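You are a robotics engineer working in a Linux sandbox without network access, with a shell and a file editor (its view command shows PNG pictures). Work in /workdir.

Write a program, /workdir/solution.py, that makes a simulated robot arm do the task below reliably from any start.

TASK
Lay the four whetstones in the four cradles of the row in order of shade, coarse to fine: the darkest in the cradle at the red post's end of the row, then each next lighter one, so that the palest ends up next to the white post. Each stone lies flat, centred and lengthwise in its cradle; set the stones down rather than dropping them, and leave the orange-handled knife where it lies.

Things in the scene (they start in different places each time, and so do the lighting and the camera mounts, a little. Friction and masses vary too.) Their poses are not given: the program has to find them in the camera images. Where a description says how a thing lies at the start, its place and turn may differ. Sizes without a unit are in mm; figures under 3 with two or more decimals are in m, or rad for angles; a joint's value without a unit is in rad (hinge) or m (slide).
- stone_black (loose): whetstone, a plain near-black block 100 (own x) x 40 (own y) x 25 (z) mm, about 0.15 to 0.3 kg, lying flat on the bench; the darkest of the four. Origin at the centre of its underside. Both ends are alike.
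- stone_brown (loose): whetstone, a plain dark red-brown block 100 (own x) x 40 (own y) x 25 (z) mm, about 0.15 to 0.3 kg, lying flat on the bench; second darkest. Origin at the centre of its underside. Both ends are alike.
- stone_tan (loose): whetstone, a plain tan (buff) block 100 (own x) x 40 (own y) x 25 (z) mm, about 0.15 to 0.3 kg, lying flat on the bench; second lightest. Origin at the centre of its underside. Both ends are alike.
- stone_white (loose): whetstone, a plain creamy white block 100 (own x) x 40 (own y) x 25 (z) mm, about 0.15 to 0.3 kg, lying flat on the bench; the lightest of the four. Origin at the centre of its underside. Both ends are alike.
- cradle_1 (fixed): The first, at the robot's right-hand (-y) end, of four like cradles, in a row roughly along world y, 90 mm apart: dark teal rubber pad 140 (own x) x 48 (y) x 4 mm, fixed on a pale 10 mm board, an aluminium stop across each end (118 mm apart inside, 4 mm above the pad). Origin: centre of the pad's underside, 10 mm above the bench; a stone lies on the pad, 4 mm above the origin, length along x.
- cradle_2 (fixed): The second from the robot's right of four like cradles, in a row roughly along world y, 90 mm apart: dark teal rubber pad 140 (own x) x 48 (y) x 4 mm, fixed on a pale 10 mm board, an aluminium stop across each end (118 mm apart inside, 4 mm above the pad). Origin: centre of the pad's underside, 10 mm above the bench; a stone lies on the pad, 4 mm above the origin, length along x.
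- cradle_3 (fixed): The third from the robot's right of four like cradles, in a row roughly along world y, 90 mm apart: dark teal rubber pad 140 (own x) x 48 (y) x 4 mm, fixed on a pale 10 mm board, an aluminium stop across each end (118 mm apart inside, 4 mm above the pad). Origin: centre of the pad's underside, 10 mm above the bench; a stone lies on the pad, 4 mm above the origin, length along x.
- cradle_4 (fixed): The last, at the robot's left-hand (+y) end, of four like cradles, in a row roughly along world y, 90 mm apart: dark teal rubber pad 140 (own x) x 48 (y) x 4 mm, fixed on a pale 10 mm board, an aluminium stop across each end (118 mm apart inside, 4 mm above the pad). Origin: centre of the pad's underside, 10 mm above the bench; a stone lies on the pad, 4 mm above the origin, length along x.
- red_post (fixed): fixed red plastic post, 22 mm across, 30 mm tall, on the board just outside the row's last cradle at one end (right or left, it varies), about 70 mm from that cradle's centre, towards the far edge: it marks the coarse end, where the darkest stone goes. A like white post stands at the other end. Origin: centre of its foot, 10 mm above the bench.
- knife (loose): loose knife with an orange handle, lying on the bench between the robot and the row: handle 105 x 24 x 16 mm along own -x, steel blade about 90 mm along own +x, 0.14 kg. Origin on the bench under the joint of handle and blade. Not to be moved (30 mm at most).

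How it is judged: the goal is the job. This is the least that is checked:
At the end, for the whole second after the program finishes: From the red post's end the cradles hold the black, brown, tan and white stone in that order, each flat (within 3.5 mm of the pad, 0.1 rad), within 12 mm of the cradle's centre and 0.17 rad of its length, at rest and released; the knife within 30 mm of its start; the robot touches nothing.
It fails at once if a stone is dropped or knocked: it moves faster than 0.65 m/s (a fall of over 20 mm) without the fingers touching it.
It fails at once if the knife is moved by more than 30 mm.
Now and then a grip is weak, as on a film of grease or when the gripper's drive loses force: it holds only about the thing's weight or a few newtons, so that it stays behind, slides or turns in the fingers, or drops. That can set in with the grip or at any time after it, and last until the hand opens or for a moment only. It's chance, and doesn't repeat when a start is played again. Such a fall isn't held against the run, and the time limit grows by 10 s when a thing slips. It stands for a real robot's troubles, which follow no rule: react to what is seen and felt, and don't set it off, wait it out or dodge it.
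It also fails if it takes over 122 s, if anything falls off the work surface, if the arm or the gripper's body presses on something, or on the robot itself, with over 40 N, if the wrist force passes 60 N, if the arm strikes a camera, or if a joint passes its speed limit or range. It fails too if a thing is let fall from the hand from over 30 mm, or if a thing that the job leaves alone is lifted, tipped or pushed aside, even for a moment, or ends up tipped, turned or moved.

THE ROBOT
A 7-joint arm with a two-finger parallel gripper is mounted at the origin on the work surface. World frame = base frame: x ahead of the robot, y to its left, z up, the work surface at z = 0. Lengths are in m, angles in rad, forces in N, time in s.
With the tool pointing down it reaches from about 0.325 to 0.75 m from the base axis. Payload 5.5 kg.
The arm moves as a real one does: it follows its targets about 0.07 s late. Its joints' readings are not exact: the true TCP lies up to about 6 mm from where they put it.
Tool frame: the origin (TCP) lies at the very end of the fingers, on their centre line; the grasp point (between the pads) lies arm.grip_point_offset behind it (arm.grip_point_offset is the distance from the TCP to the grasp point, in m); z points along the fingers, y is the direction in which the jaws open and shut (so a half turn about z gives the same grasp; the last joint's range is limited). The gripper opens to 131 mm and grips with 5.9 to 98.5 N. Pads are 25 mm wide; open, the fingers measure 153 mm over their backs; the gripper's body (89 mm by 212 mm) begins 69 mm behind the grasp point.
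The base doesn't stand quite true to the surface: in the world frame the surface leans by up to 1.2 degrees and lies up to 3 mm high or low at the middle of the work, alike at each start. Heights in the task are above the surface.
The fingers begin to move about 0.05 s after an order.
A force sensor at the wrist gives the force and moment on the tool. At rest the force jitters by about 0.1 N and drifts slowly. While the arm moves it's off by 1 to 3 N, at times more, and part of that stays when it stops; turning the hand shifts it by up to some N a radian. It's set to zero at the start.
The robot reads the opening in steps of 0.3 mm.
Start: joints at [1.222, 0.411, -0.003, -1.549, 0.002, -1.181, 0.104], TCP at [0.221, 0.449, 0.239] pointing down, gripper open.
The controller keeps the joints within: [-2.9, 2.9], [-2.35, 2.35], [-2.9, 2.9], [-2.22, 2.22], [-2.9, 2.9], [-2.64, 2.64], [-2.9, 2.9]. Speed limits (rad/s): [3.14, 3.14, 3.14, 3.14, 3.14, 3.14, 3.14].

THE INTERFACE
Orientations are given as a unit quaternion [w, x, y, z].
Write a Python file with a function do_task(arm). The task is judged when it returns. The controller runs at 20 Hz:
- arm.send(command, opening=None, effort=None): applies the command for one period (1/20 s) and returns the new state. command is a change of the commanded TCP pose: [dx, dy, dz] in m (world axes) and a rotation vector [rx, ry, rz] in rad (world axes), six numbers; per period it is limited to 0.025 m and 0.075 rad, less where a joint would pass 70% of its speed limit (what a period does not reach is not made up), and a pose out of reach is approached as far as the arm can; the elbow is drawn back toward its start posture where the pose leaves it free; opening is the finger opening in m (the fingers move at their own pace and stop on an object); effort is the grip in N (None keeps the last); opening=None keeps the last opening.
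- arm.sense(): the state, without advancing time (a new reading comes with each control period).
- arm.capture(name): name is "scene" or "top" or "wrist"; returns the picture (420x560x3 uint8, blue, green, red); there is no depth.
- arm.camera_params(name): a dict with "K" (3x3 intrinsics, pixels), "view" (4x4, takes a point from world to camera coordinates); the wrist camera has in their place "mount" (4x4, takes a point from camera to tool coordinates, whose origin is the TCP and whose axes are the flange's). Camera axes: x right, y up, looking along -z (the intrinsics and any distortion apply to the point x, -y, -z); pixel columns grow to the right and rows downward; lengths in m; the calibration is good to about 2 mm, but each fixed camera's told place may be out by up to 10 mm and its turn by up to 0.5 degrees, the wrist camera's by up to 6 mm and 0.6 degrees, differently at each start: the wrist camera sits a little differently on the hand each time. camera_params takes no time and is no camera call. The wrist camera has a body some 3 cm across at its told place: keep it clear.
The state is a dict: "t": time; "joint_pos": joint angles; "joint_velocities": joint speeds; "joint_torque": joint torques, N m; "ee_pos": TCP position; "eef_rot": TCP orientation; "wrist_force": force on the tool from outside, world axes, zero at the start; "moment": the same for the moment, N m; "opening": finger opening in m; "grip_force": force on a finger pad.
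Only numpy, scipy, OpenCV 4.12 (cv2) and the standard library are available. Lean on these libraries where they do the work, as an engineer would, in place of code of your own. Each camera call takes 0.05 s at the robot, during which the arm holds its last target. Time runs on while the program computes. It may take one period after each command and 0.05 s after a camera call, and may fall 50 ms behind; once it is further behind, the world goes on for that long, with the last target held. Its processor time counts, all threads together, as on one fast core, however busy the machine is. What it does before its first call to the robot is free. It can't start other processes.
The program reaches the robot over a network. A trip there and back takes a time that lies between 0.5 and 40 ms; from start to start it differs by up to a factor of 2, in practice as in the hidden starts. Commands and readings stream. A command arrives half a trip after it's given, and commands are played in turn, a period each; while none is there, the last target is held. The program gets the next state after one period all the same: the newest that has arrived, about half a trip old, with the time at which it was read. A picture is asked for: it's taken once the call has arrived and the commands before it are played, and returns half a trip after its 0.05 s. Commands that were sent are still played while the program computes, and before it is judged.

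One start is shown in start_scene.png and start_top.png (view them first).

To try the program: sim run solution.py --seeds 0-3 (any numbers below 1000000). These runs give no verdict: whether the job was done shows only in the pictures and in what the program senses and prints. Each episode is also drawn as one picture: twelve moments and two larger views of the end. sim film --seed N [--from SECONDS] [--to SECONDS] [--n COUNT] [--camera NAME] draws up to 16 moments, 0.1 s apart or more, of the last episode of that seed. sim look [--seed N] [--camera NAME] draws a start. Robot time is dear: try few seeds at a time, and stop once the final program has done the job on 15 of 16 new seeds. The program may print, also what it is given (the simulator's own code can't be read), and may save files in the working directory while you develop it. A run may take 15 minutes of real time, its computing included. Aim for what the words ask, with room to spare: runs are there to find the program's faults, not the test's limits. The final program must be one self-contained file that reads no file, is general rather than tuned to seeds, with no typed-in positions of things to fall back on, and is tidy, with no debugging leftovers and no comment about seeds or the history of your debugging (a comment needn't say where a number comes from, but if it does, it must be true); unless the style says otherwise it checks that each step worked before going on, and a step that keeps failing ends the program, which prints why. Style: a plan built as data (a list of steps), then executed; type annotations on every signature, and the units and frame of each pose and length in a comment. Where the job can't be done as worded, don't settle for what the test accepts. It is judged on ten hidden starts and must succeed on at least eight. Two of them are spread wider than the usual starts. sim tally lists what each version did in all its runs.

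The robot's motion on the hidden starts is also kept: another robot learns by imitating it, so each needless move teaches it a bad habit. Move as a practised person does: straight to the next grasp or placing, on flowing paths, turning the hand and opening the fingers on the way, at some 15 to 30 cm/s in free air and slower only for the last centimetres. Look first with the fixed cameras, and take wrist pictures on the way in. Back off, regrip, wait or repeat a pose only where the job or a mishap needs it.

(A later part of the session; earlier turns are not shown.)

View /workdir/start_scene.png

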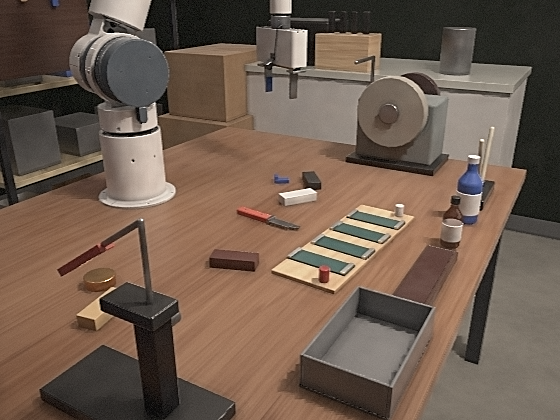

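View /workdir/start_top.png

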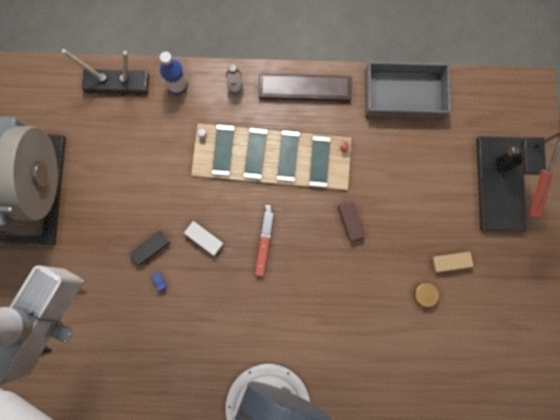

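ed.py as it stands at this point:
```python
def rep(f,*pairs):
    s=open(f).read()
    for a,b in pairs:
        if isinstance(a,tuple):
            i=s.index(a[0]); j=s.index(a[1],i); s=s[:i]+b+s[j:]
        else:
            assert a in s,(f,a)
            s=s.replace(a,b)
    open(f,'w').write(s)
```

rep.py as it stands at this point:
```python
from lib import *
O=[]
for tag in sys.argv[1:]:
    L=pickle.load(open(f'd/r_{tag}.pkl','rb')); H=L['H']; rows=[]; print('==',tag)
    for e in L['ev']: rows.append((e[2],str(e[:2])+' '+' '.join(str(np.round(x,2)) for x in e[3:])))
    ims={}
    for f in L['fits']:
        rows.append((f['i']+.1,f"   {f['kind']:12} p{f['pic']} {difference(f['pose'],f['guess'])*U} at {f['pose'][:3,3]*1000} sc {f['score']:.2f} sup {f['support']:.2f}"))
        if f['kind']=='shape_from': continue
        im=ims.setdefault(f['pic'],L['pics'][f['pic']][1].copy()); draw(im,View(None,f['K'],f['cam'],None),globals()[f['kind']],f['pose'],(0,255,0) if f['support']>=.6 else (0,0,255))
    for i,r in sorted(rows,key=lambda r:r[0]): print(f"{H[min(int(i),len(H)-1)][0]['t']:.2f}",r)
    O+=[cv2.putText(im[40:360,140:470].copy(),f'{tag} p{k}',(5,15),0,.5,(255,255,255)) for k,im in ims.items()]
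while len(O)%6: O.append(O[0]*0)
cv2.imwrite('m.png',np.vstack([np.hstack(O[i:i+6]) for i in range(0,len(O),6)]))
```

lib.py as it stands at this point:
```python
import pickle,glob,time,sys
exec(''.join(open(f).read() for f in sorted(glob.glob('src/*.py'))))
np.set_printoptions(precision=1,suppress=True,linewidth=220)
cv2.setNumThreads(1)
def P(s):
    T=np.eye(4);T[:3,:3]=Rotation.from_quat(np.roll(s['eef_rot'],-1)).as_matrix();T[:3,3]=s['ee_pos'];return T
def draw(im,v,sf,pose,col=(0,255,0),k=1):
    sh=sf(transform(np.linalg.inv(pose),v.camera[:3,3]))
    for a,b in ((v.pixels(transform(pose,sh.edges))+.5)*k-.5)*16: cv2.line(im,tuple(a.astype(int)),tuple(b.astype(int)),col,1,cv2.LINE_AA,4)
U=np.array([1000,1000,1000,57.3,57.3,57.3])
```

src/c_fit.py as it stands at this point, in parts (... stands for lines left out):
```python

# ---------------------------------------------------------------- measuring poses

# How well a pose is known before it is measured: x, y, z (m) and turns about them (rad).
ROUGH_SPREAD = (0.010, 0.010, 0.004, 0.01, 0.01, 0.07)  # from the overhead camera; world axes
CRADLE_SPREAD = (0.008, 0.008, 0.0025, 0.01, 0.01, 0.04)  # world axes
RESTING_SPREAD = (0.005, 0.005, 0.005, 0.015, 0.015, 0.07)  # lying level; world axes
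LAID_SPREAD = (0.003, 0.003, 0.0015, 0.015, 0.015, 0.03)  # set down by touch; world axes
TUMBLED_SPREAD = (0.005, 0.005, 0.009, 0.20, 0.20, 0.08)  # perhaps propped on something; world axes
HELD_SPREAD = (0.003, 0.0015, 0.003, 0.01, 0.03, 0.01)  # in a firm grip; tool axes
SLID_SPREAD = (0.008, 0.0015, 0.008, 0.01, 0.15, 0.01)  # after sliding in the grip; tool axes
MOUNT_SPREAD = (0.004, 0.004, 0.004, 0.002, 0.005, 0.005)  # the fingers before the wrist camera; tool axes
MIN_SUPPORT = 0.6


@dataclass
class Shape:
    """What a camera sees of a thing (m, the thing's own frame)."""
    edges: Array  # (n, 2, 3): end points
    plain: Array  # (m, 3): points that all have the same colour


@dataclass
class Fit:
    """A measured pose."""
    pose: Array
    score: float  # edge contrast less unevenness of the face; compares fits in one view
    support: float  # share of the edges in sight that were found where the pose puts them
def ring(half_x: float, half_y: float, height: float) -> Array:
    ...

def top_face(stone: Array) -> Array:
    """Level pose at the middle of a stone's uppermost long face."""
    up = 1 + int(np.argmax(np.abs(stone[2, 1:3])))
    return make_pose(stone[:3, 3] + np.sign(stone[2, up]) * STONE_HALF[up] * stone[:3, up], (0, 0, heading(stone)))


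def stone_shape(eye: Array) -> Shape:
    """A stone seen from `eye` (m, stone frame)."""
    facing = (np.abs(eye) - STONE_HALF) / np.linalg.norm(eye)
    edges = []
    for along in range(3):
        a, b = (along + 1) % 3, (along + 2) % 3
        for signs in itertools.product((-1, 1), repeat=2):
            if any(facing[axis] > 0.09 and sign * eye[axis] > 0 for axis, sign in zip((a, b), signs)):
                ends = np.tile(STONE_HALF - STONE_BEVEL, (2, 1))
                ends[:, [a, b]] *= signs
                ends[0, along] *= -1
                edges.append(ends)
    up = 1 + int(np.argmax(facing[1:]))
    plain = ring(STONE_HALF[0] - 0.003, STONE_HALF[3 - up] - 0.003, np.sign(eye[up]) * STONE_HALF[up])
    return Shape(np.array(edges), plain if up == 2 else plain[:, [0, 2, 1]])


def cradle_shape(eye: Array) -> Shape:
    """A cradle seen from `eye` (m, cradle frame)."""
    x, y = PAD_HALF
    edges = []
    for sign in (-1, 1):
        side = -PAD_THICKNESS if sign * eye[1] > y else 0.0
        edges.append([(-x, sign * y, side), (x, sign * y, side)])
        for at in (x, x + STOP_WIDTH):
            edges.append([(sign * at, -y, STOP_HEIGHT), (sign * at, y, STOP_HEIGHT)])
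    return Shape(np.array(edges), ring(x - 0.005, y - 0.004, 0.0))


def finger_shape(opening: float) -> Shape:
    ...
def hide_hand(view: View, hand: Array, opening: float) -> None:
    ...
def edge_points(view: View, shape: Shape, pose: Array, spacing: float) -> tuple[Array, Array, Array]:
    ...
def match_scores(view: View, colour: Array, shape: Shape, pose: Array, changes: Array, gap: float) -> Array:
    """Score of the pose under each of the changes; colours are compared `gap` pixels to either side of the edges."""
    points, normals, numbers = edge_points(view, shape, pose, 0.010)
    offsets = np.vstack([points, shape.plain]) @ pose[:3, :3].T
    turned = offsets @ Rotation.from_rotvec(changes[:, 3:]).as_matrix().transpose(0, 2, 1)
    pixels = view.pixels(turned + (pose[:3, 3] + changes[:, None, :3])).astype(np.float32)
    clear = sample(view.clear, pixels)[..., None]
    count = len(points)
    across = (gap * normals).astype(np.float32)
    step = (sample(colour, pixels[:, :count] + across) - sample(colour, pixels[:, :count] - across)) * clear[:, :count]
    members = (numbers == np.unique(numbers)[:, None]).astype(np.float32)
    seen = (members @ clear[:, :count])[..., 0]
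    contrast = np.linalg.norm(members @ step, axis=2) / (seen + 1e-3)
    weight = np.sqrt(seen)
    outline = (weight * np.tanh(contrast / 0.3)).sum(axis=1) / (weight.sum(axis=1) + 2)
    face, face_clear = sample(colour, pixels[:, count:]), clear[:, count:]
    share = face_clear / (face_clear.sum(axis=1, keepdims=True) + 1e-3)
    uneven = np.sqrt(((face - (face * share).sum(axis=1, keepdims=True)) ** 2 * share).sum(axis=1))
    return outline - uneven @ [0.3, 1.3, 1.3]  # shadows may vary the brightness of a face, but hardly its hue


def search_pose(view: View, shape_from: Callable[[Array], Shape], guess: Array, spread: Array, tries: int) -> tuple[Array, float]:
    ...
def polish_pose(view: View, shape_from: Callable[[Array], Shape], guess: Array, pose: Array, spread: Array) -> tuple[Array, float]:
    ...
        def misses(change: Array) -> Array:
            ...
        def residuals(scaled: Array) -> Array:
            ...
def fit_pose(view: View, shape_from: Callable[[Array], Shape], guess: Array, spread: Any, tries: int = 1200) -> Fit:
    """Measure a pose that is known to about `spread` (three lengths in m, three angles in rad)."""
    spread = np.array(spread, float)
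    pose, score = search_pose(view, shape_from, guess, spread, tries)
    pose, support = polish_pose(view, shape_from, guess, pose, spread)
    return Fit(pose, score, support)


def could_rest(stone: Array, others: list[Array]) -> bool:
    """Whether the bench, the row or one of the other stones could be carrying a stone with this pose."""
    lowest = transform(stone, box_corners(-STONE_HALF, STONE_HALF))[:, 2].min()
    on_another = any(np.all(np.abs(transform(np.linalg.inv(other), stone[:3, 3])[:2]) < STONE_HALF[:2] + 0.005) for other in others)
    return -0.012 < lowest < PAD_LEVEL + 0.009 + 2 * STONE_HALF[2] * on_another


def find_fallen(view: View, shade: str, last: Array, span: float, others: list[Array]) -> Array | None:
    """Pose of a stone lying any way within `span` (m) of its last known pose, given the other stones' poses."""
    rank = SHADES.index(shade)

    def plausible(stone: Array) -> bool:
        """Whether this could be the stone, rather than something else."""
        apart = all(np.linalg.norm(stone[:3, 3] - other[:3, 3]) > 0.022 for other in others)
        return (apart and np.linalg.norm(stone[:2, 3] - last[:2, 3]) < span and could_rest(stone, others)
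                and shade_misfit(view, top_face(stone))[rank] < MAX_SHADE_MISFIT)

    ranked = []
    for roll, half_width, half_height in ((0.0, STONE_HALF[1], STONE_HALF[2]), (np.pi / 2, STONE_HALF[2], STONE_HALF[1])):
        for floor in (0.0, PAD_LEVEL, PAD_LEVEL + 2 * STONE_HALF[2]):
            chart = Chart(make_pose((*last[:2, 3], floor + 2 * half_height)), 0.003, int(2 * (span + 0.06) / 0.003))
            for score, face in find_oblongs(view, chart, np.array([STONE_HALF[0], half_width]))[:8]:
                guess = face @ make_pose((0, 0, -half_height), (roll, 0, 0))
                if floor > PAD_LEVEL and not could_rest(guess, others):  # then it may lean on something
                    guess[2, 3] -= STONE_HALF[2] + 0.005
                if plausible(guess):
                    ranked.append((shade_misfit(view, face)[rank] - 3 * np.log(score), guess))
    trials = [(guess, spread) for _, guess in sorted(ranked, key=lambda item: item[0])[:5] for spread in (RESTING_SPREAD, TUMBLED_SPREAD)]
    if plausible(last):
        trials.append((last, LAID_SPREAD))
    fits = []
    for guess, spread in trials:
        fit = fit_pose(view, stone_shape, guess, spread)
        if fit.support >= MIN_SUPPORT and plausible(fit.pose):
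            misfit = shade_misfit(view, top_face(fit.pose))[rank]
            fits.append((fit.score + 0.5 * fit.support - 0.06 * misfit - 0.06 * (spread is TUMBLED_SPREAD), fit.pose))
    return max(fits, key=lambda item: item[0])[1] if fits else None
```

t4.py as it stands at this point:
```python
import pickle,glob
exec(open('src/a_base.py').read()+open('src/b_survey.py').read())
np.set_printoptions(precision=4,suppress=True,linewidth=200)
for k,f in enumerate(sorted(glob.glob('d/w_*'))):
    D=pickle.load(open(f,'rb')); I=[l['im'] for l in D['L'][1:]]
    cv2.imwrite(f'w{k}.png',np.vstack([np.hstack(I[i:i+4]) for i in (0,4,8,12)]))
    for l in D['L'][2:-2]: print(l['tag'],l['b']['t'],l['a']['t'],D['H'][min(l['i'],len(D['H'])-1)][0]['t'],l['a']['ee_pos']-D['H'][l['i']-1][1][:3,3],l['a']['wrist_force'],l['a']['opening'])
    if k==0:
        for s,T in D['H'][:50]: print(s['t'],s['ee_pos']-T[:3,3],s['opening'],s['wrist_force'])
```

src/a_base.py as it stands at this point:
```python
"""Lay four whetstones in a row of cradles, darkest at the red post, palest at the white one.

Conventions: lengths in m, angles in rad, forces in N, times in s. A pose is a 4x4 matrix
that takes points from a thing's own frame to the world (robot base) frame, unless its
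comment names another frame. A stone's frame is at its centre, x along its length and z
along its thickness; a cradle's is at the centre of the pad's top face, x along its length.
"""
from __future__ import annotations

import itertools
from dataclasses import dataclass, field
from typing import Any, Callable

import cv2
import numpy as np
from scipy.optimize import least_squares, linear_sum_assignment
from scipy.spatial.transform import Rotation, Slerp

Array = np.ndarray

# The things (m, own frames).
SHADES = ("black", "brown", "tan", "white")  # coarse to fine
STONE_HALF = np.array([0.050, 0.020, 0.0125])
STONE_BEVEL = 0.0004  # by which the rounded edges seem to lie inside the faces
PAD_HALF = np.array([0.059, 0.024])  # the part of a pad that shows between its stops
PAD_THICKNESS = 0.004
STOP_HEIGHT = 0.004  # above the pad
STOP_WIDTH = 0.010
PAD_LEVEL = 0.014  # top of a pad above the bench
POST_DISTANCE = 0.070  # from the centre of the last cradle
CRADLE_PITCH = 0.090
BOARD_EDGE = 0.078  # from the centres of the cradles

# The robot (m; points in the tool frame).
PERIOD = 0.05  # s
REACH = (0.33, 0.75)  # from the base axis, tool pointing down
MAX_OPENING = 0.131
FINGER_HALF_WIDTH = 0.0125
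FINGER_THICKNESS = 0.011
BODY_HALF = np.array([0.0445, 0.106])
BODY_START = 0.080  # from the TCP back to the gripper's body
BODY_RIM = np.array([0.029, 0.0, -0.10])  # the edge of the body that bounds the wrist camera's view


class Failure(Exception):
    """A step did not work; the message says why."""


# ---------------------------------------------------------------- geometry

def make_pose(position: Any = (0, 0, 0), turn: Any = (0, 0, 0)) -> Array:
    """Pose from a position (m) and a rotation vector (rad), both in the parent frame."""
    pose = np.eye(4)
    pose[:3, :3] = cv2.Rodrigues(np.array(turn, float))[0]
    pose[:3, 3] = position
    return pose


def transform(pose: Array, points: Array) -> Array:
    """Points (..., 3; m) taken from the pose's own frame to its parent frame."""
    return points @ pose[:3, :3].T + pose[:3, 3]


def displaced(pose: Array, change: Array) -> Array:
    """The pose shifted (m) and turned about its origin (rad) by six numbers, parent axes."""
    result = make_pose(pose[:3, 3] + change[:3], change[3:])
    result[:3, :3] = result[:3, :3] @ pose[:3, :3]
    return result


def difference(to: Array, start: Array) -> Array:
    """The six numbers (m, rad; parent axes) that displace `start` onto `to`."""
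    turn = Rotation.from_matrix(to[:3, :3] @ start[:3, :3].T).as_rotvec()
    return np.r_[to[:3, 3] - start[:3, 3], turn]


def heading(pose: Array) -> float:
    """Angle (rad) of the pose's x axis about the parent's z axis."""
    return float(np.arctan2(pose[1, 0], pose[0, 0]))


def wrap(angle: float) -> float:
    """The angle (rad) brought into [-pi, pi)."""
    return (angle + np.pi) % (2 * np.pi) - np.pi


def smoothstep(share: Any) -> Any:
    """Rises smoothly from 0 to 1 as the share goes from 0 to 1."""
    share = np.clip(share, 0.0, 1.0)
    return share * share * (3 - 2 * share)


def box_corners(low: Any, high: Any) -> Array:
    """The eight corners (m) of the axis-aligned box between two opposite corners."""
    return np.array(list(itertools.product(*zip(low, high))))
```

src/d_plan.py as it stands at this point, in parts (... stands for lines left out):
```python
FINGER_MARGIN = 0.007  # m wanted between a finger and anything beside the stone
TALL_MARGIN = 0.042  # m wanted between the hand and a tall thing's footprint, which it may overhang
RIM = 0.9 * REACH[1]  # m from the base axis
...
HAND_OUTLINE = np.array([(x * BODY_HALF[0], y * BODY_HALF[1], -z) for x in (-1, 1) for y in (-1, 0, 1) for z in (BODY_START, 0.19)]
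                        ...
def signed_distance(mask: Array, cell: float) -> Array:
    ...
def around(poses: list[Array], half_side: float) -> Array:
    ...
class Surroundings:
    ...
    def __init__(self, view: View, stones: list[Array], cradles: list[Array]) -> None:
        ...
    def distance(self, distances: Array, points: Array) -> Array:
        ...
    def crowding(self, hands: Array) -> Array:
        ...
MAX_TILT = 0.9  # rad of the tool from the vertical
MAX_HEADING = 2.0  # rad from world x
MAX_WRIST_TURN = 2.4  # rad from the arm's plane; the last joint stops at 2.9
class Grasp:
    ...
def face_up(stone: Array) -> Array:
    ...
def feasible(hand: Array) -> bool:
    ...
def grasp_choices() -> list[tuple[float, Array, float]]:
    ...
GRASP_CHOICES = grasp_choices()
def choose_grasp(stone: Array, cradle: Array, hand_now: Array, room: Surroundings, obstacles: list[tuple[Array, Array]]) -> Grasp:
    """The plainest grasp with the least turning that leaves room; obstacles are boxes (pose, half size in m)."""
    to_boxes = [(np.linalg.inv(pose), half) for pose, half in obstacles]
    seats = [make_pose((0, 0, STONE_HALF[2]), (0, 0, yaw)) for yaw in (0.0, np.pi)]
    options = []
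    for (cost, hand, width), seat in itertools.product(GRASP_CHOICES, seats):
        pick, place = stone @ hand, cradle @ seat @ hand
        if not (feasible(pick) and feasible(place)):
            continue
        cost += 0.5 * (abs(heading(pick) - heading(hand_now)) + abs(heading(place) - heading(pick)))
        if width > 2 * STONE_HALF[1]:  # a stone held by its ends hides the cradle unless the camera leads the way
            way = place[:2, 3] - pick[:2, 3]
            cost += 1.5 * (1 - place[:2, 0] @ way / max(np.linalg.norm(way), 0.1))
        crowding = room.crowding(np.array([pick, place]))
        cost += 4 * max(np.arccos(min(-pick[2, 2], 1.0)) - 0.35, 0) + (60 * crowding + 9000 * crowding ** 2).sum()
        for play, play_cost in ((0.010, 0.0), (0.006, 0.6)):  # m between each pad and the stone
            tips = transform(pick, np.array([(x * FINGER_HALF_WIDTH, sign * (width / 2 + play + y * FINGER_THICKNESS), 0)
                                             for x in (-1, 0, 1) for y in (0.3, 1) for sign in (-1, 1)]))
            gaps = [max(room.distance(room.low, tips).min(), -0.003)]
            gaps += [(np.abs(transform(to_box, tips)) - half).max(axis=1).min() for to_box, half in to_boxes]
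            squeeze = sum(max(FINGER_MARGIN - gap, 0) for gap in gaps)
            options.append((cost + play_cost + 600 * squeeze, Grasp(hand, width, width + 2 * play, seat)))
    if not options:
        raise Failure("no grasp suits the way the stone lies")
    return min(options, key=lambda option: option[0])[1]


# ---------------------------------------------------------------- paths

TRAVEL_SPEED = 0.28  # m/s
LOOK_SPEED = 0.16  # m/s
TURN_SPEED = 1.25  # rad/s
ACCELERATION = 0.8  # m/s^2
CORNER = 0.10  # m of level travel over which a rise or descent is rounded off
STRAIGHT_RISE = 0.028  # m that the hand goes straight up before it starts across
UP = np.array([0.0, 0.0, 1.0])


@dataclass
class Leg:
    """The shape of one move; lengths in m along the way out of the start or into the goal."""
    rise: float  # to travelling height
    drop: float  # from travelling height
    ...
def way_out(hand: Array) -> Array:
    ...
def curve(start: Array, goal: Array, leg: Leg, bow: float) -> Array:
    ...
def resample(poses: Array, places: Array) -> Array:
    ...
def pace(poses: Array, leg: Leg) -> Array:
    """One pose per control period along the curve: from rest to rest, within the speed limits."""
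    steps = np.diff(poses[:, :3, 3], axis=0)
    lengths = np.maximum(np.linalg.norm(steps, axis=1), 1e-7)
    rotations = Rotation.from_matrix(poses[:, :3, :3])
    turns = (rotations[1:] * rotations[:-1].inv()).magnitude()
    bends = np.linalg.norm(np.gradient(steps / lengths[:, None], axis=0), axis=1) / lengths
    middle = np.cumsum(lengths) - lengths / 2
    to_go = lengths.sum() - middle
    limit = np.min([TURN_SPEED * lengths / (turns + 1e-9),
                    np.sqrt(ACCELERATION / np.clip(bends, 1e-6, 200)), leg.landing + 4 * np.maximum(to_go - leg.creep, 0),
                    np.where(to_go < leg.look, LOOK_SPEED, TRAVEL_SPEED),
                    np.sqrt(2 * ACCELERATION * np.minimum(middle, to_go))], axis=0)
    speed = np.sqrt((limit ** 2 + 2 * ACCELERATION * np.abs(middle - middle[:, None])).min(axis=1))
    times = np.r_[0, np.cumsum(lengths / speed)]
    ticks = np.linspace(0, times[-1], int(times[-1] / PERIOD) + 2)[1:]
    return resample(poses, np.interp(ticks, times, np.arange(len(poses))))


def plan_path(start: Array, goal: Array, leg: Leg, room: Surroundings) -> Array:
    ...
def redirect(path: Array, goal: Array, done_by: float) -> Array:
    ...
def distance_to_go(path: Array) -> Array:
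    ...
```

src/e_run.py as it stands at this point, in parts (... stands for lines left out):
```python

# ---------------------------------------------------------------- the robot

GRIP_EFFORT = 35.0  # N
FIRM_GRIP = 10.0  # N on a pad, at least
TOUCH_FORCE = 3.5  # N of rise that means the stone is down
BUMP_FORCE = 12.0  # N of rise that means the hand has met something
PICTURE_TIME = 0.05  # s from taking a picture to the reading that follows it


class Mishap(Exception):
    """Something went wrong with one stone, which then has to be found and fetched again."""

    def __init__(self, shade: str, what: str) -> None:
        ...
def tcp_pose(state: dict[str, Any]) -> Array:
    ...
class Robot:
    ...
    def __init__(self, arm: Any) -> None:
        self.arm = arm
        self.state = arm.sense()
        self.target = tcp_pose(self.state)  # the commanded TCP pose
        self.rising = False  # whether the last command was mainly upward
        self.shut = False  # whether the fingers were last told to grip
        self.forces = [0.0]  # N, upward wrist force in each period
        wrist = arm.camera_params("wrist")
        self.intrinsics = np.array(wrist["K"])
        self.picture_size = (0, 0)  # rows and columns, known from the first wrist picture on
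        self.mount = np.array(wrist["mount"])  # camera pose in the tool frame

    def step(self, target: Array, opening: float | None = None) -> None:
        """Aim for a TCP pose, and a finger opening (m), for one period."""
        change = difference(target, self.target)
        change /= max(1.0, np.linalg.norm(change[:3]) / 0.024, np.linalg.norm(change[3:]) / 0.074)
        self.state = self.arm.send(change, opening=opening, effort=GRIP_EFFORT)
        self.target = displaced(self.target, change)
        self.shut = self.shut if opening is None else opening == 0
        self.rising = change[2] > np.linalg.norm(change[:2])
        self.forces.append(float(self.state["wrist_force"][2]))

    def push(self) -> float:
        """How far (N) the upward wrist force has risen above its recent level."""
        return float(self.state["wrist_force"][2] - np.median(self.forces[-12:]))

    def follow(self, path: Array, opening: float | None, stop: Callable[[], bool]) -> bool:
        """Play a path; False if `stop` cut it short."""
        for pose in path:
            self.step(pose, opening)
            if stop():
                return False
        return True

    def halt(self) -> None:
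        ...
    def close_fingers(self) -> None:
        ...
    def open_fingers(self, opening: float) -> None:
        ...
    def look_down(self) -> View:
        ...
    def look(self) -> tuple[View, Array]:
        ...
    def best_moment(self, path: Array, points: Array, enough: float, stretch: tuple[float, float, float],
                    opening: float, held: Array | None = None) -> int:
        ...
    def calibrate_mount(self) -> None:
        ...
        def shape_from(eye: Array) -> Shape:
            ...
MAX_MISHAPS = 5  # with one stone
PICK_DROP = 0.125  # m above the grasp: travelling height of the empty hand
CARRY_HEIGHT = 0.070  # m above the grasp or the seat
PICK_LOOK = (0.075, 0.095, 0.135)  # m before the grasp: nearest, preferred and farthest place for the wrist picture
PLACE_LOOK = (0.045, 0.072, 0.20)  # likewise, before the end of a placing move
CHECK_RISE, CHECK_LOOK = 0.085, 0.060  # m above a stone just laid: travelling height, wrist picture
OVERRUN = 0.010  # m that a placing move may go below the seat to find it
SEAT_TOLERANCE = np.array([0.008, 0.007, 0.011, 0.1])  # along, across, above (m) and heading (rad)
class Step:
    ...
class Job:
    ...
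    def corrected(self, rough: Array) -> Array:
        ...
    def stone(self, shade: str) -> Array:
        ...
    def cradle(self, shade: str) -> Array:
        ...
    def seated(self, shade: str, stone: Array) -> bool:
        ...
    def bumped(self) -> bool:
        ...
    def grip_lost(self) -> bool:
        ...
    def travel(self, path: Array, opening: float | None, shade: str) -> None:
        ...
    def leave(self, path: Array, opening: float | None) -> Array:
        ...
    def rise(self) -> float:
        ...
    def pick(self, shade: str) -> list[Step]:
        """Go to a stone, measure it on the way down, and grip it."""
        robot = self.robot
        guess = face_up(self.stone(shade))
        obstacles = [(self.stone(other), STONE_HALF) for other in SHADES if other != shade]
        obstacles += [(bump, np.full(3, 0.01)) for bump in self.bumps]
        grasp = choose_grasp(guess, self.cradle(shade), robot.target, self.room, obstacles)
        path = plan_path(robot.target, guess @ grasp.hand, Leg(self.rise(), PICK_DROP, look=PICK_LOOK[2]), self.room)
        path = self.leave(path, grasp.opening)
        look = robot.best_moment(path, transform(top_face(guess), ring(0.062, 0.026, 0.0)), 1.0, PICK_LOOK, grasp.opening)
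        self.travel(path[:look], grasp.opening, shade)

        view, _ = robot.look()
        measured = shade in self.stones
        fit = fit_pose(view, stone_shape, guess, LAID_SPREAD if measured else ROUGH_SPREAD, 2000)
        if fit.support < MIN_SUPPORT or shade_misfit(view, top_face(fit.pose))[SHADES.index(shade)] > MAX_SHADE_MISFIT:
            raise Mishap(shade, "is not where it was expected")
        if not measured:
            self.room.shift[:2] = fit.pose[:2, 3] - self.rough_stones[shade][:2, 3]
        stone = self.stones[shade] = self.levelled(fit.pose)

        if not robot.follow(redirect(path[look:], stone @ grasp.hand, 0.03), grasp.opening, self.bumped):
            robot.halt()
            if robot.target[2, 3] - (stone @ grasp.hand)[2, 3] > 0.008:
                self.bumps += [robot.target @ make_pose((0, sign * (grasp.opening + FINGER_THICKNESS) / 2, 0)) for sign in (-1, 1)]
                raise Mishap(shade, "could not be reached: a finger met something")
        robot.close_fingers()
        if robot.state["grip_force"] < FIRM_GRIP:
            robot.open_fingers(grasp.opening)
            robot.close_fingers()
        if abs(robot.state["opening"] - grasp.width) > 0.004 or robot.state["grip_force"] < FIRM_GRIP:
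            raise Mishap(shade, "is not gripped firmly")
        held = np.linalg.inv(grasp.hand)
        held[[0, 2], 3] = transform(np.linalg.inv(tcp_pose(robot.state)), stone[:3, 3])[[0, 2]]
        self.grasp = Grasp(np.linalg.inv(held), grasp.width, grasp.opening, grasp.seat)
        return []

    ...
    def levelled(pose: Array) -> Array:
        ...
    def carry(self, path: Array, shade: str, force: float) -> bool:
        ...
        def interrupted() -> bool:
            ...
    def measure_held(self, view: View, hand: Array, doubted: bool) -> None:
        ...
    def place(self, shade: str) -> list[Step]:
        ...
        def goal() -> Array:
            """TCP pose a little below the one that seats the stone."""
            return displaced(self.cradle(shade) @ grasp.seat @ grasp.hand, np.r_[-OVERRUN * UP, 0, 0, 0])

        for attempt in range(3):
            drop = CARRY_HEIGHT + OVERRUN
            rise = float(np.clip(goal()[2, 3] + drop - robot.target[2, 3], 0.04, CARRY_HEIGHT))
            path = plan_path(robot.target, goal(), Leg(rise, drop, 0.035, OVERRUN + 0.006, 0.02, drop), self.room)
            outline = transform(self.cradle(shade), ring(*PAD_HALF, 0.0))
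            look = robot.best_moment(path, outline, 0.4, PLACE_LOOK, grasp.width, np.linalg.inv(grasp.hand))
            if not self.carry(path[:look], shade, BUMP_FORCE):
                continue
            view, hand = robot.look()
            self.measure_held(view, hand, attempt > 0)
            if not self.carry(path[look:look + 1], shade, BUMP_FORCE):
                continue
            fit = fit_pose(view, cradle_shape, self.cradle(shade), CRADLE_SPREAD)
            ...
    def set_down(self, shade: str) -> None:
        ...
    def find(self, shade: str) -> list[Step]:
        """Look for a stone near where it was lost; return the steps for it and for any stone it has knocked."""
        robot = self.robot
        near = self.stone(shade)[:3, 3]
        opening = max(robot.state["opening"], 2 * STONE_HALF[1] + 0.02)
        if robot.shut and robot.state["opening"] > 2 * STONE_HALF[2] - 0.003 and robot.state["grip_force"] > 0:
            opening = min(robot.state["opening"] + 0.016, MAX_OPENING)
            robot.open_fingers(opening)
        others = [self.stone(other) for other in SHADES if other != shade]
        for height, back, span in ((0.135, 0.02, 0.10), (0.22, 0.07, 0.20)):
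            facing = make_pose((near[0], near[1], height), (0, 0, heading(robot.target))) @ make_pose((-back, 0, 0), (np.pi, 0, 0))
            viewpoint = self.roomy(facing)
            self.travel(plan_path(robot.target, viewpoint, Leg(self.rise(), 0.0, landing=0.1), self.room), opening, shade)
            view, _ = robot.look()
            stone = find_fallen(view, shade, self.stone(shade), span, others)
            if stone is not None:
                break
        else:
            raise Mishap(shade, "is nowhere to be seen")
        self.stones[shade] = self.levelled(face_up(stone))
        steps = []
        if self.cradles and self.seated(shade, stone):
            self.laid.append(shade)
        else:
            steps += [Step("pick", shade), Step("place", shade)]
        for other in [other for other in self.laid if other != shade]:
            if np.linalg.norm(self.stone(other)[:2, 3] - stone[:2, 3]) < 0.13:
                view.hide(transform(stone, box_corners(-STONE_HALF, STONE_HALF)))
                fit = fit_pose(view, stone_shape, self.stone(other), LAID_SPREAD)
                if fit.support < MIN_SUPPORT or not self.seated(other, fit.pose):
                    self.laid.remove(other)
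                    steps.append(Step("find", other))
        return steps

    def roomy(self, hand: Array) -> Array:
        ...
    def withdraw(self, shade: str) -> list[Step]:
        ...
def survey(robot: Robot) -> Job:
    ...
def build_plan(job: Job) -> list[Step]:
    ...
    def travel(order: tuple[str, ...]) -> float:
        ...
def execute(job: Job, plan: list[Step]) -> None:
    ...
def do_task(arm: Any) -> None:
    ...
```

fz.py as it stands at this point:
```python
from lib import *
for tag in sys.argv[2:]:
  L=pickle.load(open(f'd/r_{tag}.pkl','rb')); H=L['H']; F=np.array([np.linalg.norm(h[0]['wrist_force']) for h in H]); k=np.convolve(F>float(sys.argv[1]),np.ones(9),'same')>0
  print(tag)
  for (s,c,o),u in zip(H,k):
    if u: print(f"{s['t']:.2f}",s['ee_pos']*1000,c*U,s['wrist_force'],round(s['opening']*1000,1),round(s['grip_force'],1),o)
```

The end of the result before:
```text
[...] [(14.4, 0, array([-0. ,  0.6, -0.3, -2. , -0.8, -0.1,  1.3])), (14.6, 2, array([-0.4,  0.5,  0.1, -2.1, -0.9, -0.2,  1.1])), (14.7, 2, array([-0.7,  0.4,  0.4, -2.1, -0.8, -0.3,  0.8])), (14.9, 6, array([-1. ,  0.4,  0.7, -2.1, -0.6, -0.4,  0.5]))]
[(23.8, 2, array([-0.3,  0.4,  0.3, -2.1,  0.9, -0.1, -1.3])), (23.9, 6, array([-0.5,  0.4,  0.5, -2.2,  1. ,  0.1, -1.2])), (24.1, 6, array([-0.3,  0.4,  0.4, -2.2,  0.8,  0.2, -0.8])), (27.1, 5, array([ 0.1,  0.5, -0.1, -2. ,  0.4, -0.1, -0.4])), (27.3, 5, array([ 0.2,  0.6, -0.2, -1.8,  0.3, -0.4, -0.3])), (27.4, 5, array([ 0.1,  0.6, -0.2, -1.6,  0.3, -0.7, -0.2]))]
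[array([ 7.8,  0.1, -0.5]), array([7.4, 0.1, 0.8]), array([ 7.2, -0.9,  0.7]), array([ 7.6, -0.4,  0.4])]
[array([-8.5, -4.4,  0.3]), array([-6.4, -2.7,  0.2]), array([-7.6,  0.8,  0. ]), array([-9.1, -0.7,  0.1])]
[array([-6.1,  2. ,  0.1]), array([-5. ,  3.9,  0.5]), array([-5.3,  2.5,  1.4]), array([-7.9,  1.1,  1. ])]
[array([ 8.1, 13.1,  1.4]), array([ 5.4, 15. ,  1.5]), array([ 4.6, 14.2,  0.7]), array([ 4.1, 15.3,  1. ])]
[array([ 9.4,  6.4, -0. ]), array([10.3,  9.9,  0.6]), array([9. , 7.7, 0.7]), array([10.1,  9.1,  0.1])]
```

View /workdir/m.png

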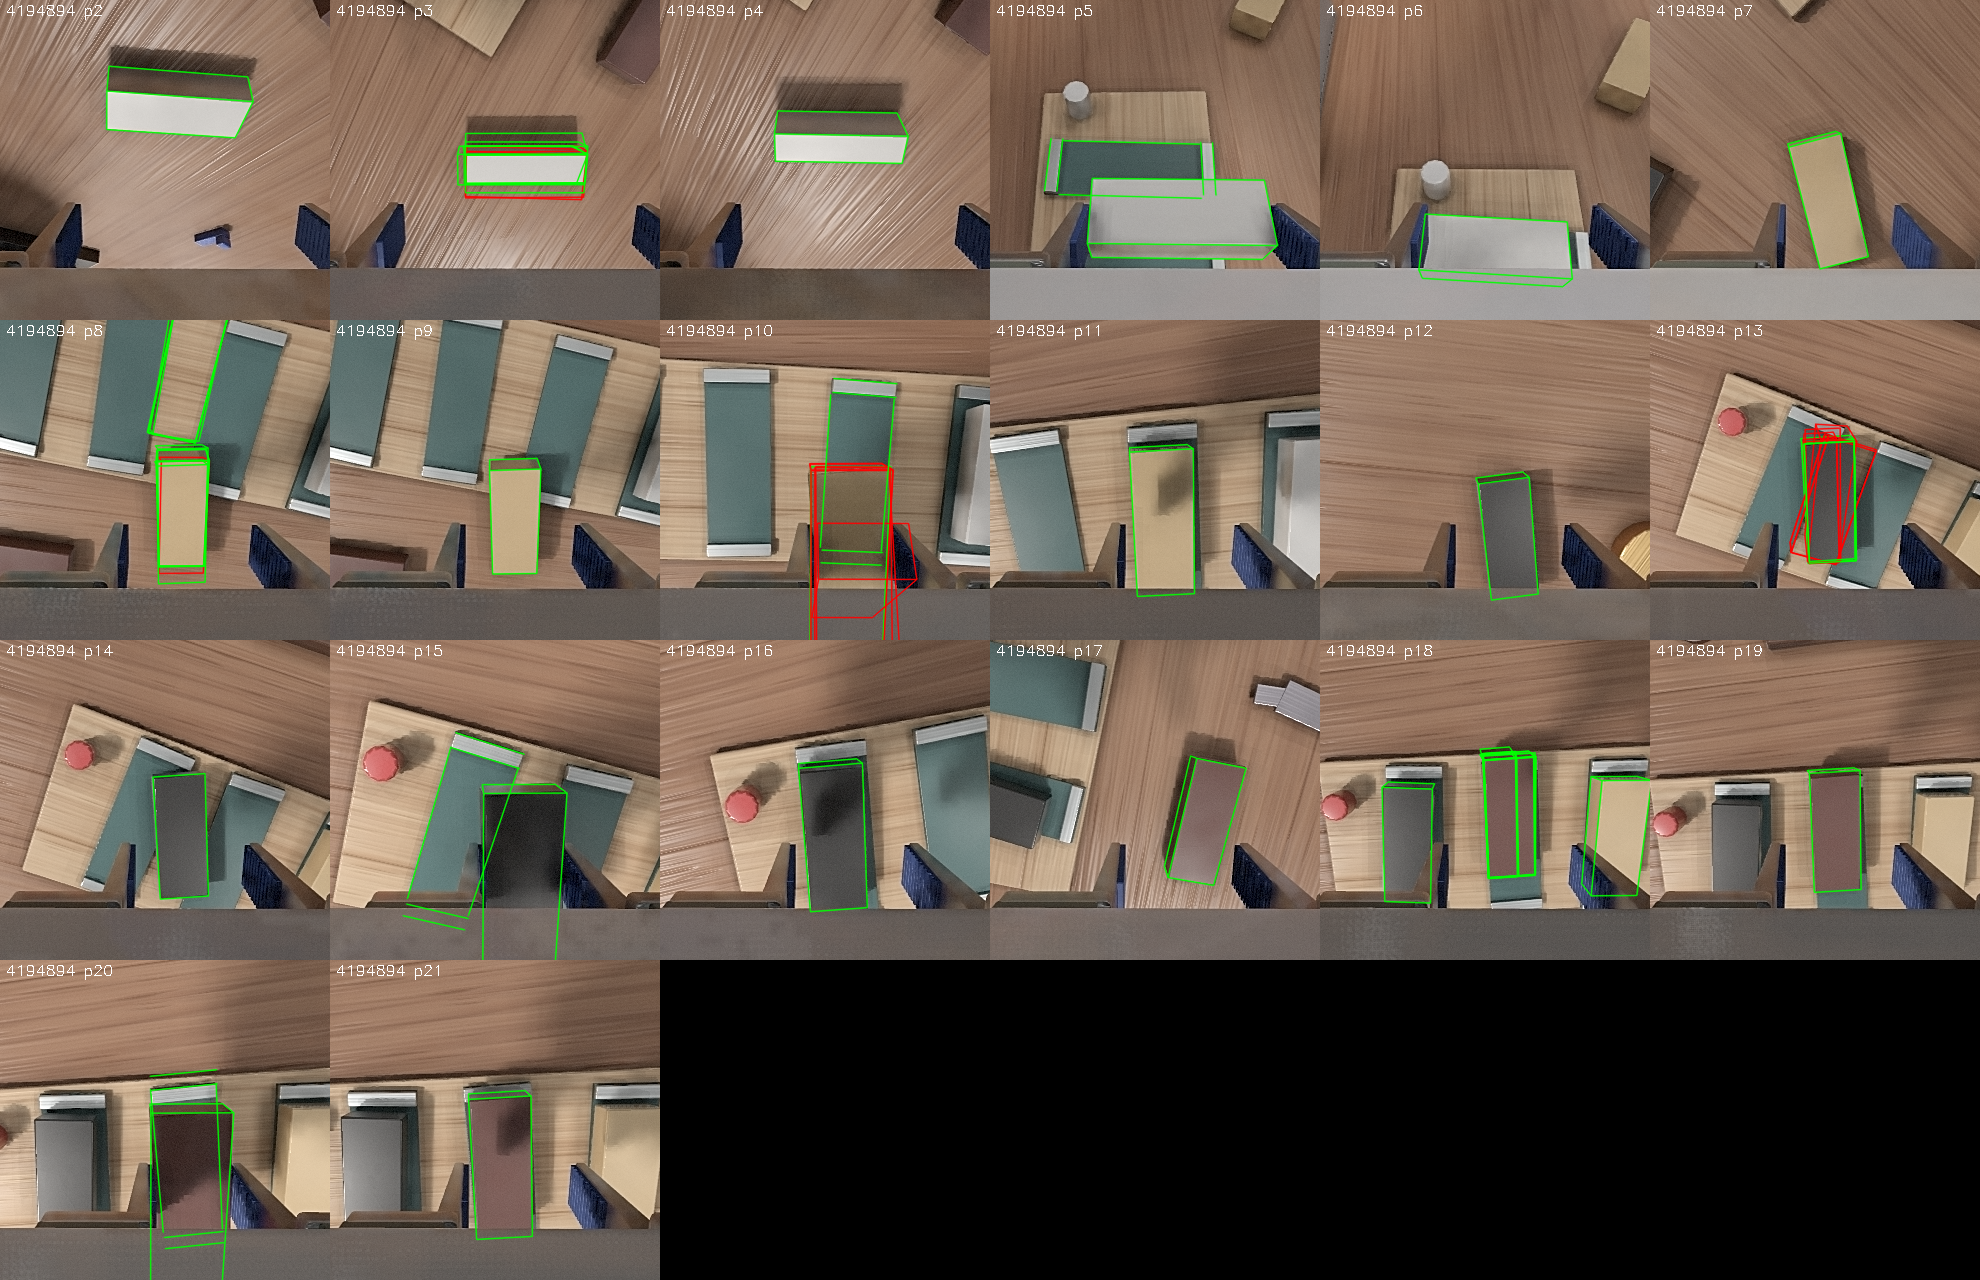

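```bash
cd /workdir; python3 - <<'E'
from ed import rep
rep('src/c_fit.py',
("    plain: Array  # (m, 3): points that all have the same colour\n","    plain: Array  # (m, 3): points that all have the same colour\n    most_red: float = np.inf  # the redness that those points do not exceed\n"),
("ring(x - 0.005, y - 0.004, 0.0))","ring(x - 0.004, y - 0.004, 0.0), most_red=-0.15)"),
("    return outline - uneven @ [0.3, 1.3, 1.3]  # shadows","    too_red = (np.maximum(face[..., 1] - shape.most_red, 0) * share[..., 0]).sum(axis=1)\n    return outline - 2 * too_red - uneven @ [0.3, 1.3, 1.3]  # shadows"),
("CRADLE_SPREAD = (0.008, 0.008, 0.0025, 0.01, 0.01, 0.04)  # world axes\n","FIRST_CRADLE_SPREAD = (0.007, 0.007, 0.0025, 0.01, 0.01, 0.04)  # world axes\nNEXT_CRADLE_SPREAD = (0.003, 0.003, 0.0025, 0.01, 0.01, 0.03)  # once another has fixed the row; world axes\n"),
("def could_rest(",'''def grain(view: View, stone: Array) -> float:
    """How streaky the brightness is on what should be a stone's plain top; wood is, a stone is not."""
    patch = np.array([[(x, y, 0) for y in np.linspace(-0.007, 0.007, 15)] for x in np.linspace(-0.04, 0.04, 60)])
    brightness = sample(view.colour, view.pixels(transform(top_face(stone), patch)))[..., 0]
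    return float(np.median(np.abs(np.diff(brightness.mean(axis=1), 2))))


def could_rest('''),
(("    trials = [(guess","    return max(fits"),'''    guesses = [guess for _, guess in sorted(ranked, key=lambda item: item[0])[:5]]
    trials = [(guess, RESTING_SPREAD) for guess in guesses] + [(last, LAID_SPREAD)] * plausible(last)
    for guess in guesses[:3]:
        tips = [(0, 0), (-0.5, 0), (0.5, 0), (0, -0.25), (0, 0.25)]  # rad about its length and across it
        axes = make_pose(turn=heading(guess) * UP)[:3, :2]
        trials += [(displaced(guess, np.r_[0, 0, 0, axes @ tip]), TUMBLED_SPREAD) for tip in tips]
    fits = []
    for guess, spread in trials:
        fit = fit_pose(view, stone_shape, guess, spread, 900)
        if fit.support >= least_support and plausible(fit.pose):
            misfit = shade_misfit(view, top_face(fit.pose))[rank]
            fits.append((fit.score + 0.5 * fit.support - 0.05 * misfit - 0.06 * (spread is TUMBLED_SPREAD), fit.pose))
'''),
("others: list[Array]) -> Array | None:","others: list[Array], least_support: float) -> Array | None:"),
("and shade_misfit(view, top_face(stone))[rank] < MAX_SHADE_MISFIT)","and shade_misfit(view, top_face(stone))[rank] < MAX_SHADE_MISFIT and grain(view, stone) < MAX_GRAIN)"),
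("MIN_SUPPORT = 0.6\n","MIN_SUPPORT = 0.6\nMAX_GRAIN = 0.02  # log brightness\n"),
)
rep('src/a_base.py',("Array = np.ndarray\n","Array = np.ndarray\nUP = np.array([0.0, 0.0, 1.0])\n"))
rep('src/d_plan.py',("UP = np.array([0.0, 0.0, 1.0])\n",""),
("TURN_SPEED = 1.25  # rad/s\n","TURN_SPEED = 1.25  # rad/s\nTILT_SPEED = 0.5  # rad/s; tilting the hand swings the whole forearm\n"),
("    bends = np","    tilts = np.linalg.norm(np.diff(poses[:, :3, 2], axis=0), axis=1)\n    bends = np"),
("TURN_SPEED * lengths / (turns + 1e-9),","TURN_SPEED * lengths / (turns + 1e-9), TILT_SPEED * lengths / (tilts + 1e-9),"),
("        crowding = room.crowding(np.array([pick, place]))\n","""        for pose in (pick, place):  # pointing away from the base straightens the wrist, where it steers badly
            cost += 10 * max(pose[:2, 2] @ pose[:2, 3] / np.linalg.norm(pose[:2, 3]) - 0.35, 0)
        crowding = room.crowding(np.array([pick, place]))
"""),
)
rep('src/e_run.py',
("        self.target = tcp_pose(self.state)  # the commanded TCP pose\n","        self.target = tcp_pose(self.state)  # the commanded TCP pose\n        self.recent = [self.target] * 3  # the last commanded poses, the newest last\n        self.doubt = 0  # periods for which the commanded pose is still compared with the readings\n"),
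('''        self.forces.append(float(self.state["wrist_force"][2]))
''','''        self.forces.append(float(self.state["wrist_force"][2]))
        self.recent = self.recent[1:] + [self.target]
        self.resync()

    def resync(self) -> None:
        """Keep `target` true where the controller cuts commands short, at its speed limits or out of reach."""
        trail = resample(np.array(self.recent), np.linspace(0, len(self.recent) - 1, 9))
        error = min((difference(tcp_pose(self.state), pose) for pose in trail), key=size_of)
        if size_of(error) > 0.012 or np.abs(self.state["joint_velocities"]).max() > JOINT_SPEED_CUT:
            self.doubt = 10
        if self.doubt > 0 and np.linalg.norm(self.state["wrist_force"]) < BUMP_FORCE:
            self.doubt -= 1
            self.recent = [displaced(pose, 0.4 * error) for pose in self.recent]
            self.target = self.recent[-1]
'''),
('''            self.step(pose, opening)
            if stop():
                return False
''','''            for _ in range(10):
                self.step(pose, opening)
                if stop():
                    return False
                if size_of(difference(pose, self.target)) < 0.006:
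                    break
'''),
("PICTURE_TIME =","JOINT_SPEED_CUT = 2.0  # rad/s; a little above this the controller cuts commands short\nPICTURE_TIME ="),
("self.cradle(shade), CRADLE_SPREAD)","self.cradle(shade), NEXT_CRADLE_SPREAD if self.cradles else FIRST_CRADLE_SPREAD)"),
("for height, back, span in ((0.135, 0.02, 0.10), (0.22, 0.07, 0.20)):","for height, back, span, support in ((0.135, 0.02, 0.10, 0.75), (0.22, 0.07, 0.20, MIN_SUPPORT)):"),
("span, others)","span, others, support)"),
("Leg(self.rise(), PICK_DROP, look=PICK_LOOK[2]), self.room)","leg, self.room)"),
("        path = plan_path(robot.target, guess @ grasp.hand,","""        leg = Leg(self.rise(), PICK_DROP, look=PICK_LOOK[2])
        if shade in self.stones and (guess[2, 2] < 1 - 1e-6 or guess[2, 3] > STONE_HALF[2] + 0.009):
            leg.creep, leg.landing = 0.02, 0.025  # it has fallen on something, which the fingers may meet
        path = plan_path(robot.target, guess @ grasp.hand,"""),
)
rep('src/a_base.py',("def heading(",'''def size_of(change: Array) -> float:
    """How far (m) a displacement of six numbers moves points about 0.15 m from the origin."""
    return float(np.linalg.norm(change[:3]) + 0.15 * np.linalg.norm(change[3:]))


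def heading('''))
E
cat > t13.py <<'E'
from lib import *
O=[]
def V(L,pic):
    f=[f for f in L['fits'] if f['pic']==pic][0]; v=make_view(L['pics'][pic][1],f['K'],f['cam']); v.clear=f['clear'].astype(np.float32); return v,f
for tag,pic,sh in (('4231128',8,'brown'),('4231128',10,'brown'),('4231128',12,'brown'),('4231128',3,'white'),('4194894',3,'white'),('4194894',8,'tan'),('4194894',13,'black'),('4194894',18,'brown'),('3946368',11,'black'),('3946483',15,'black'),('4103596',13,'black'),('3851267',6,'black')):
    L=pickle.load(open(f'd/r_{tag}.pkl','rb')); v,f=V(L,pic); last=displaced(f['guess'],np.r_[.015,.015,.05,0,0,0]); t=time.time()
    q=find_fallen(v,sh,last,.1,[],.75); im=L['pics'][pic][1].copy()
    if q is not None: draw(im,v,stone_shape,q); print(tag,pic,q[:3,3]*1000,np.degrees(np.arcsin(q[2,:2])),round(grain(v,q),4),round(time.time()-t,2))
    else: print(tag,pic,None)
    O.append(im[40:360,140:470])
cv2.imwrite('m.png',np.vstack([np.hstack(O[:6]),np.hstack(O[6:])]))
G=[];W=[];C=[]
for fn in sorted(glob.glob('d/r_*')):
    L=pickle.load(open(fn,'rb'))
    for f in L['fits']:
        if f['kind']=='stone_shape' and f['spread'][0]==.01: G.append(grain(V(L,f['pic'])[0],f['pose']))
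        if f['kind']=='cradle_shape':
            v=make_view(L['pics'][f['pic']][1],f['K'],f['cam']); v.clear=f['clear'].astype(np.float32)
            W.append(grain(v,f['pose']@make_pose((0,.045*np.sign(v.camera[1,3]-f['pose'][1,3]),-.016))))
            if f['support']>.6: C.append((round(float(np.linalg.norm((fit_pose(v,cradle_shape,f['guess'],FIRST_CRADLE_SPREAD).pose-f['pose'])[:2,3])*1000),1),fn[4:-4],f['pic']))
print(np.percentile(G,[0,50,90,100])*1000,np.percentile(W,[0,10,25,50,90])*1000,sorted(C)[-5:])
E
python3 t13.py
```

View /workdir/m.png

```text
Traceback (most recent call last):
  File "/workdir/t13.py", line 7, in <module>
    q=find_fallen(v,sh,last,.1,[],.75); im=L['pics'][pic][1].copy()
  File "<string>", line 505, in find_fallen
TypeError: can't multiply sequence by non-int of type 'numpy.bool'
```

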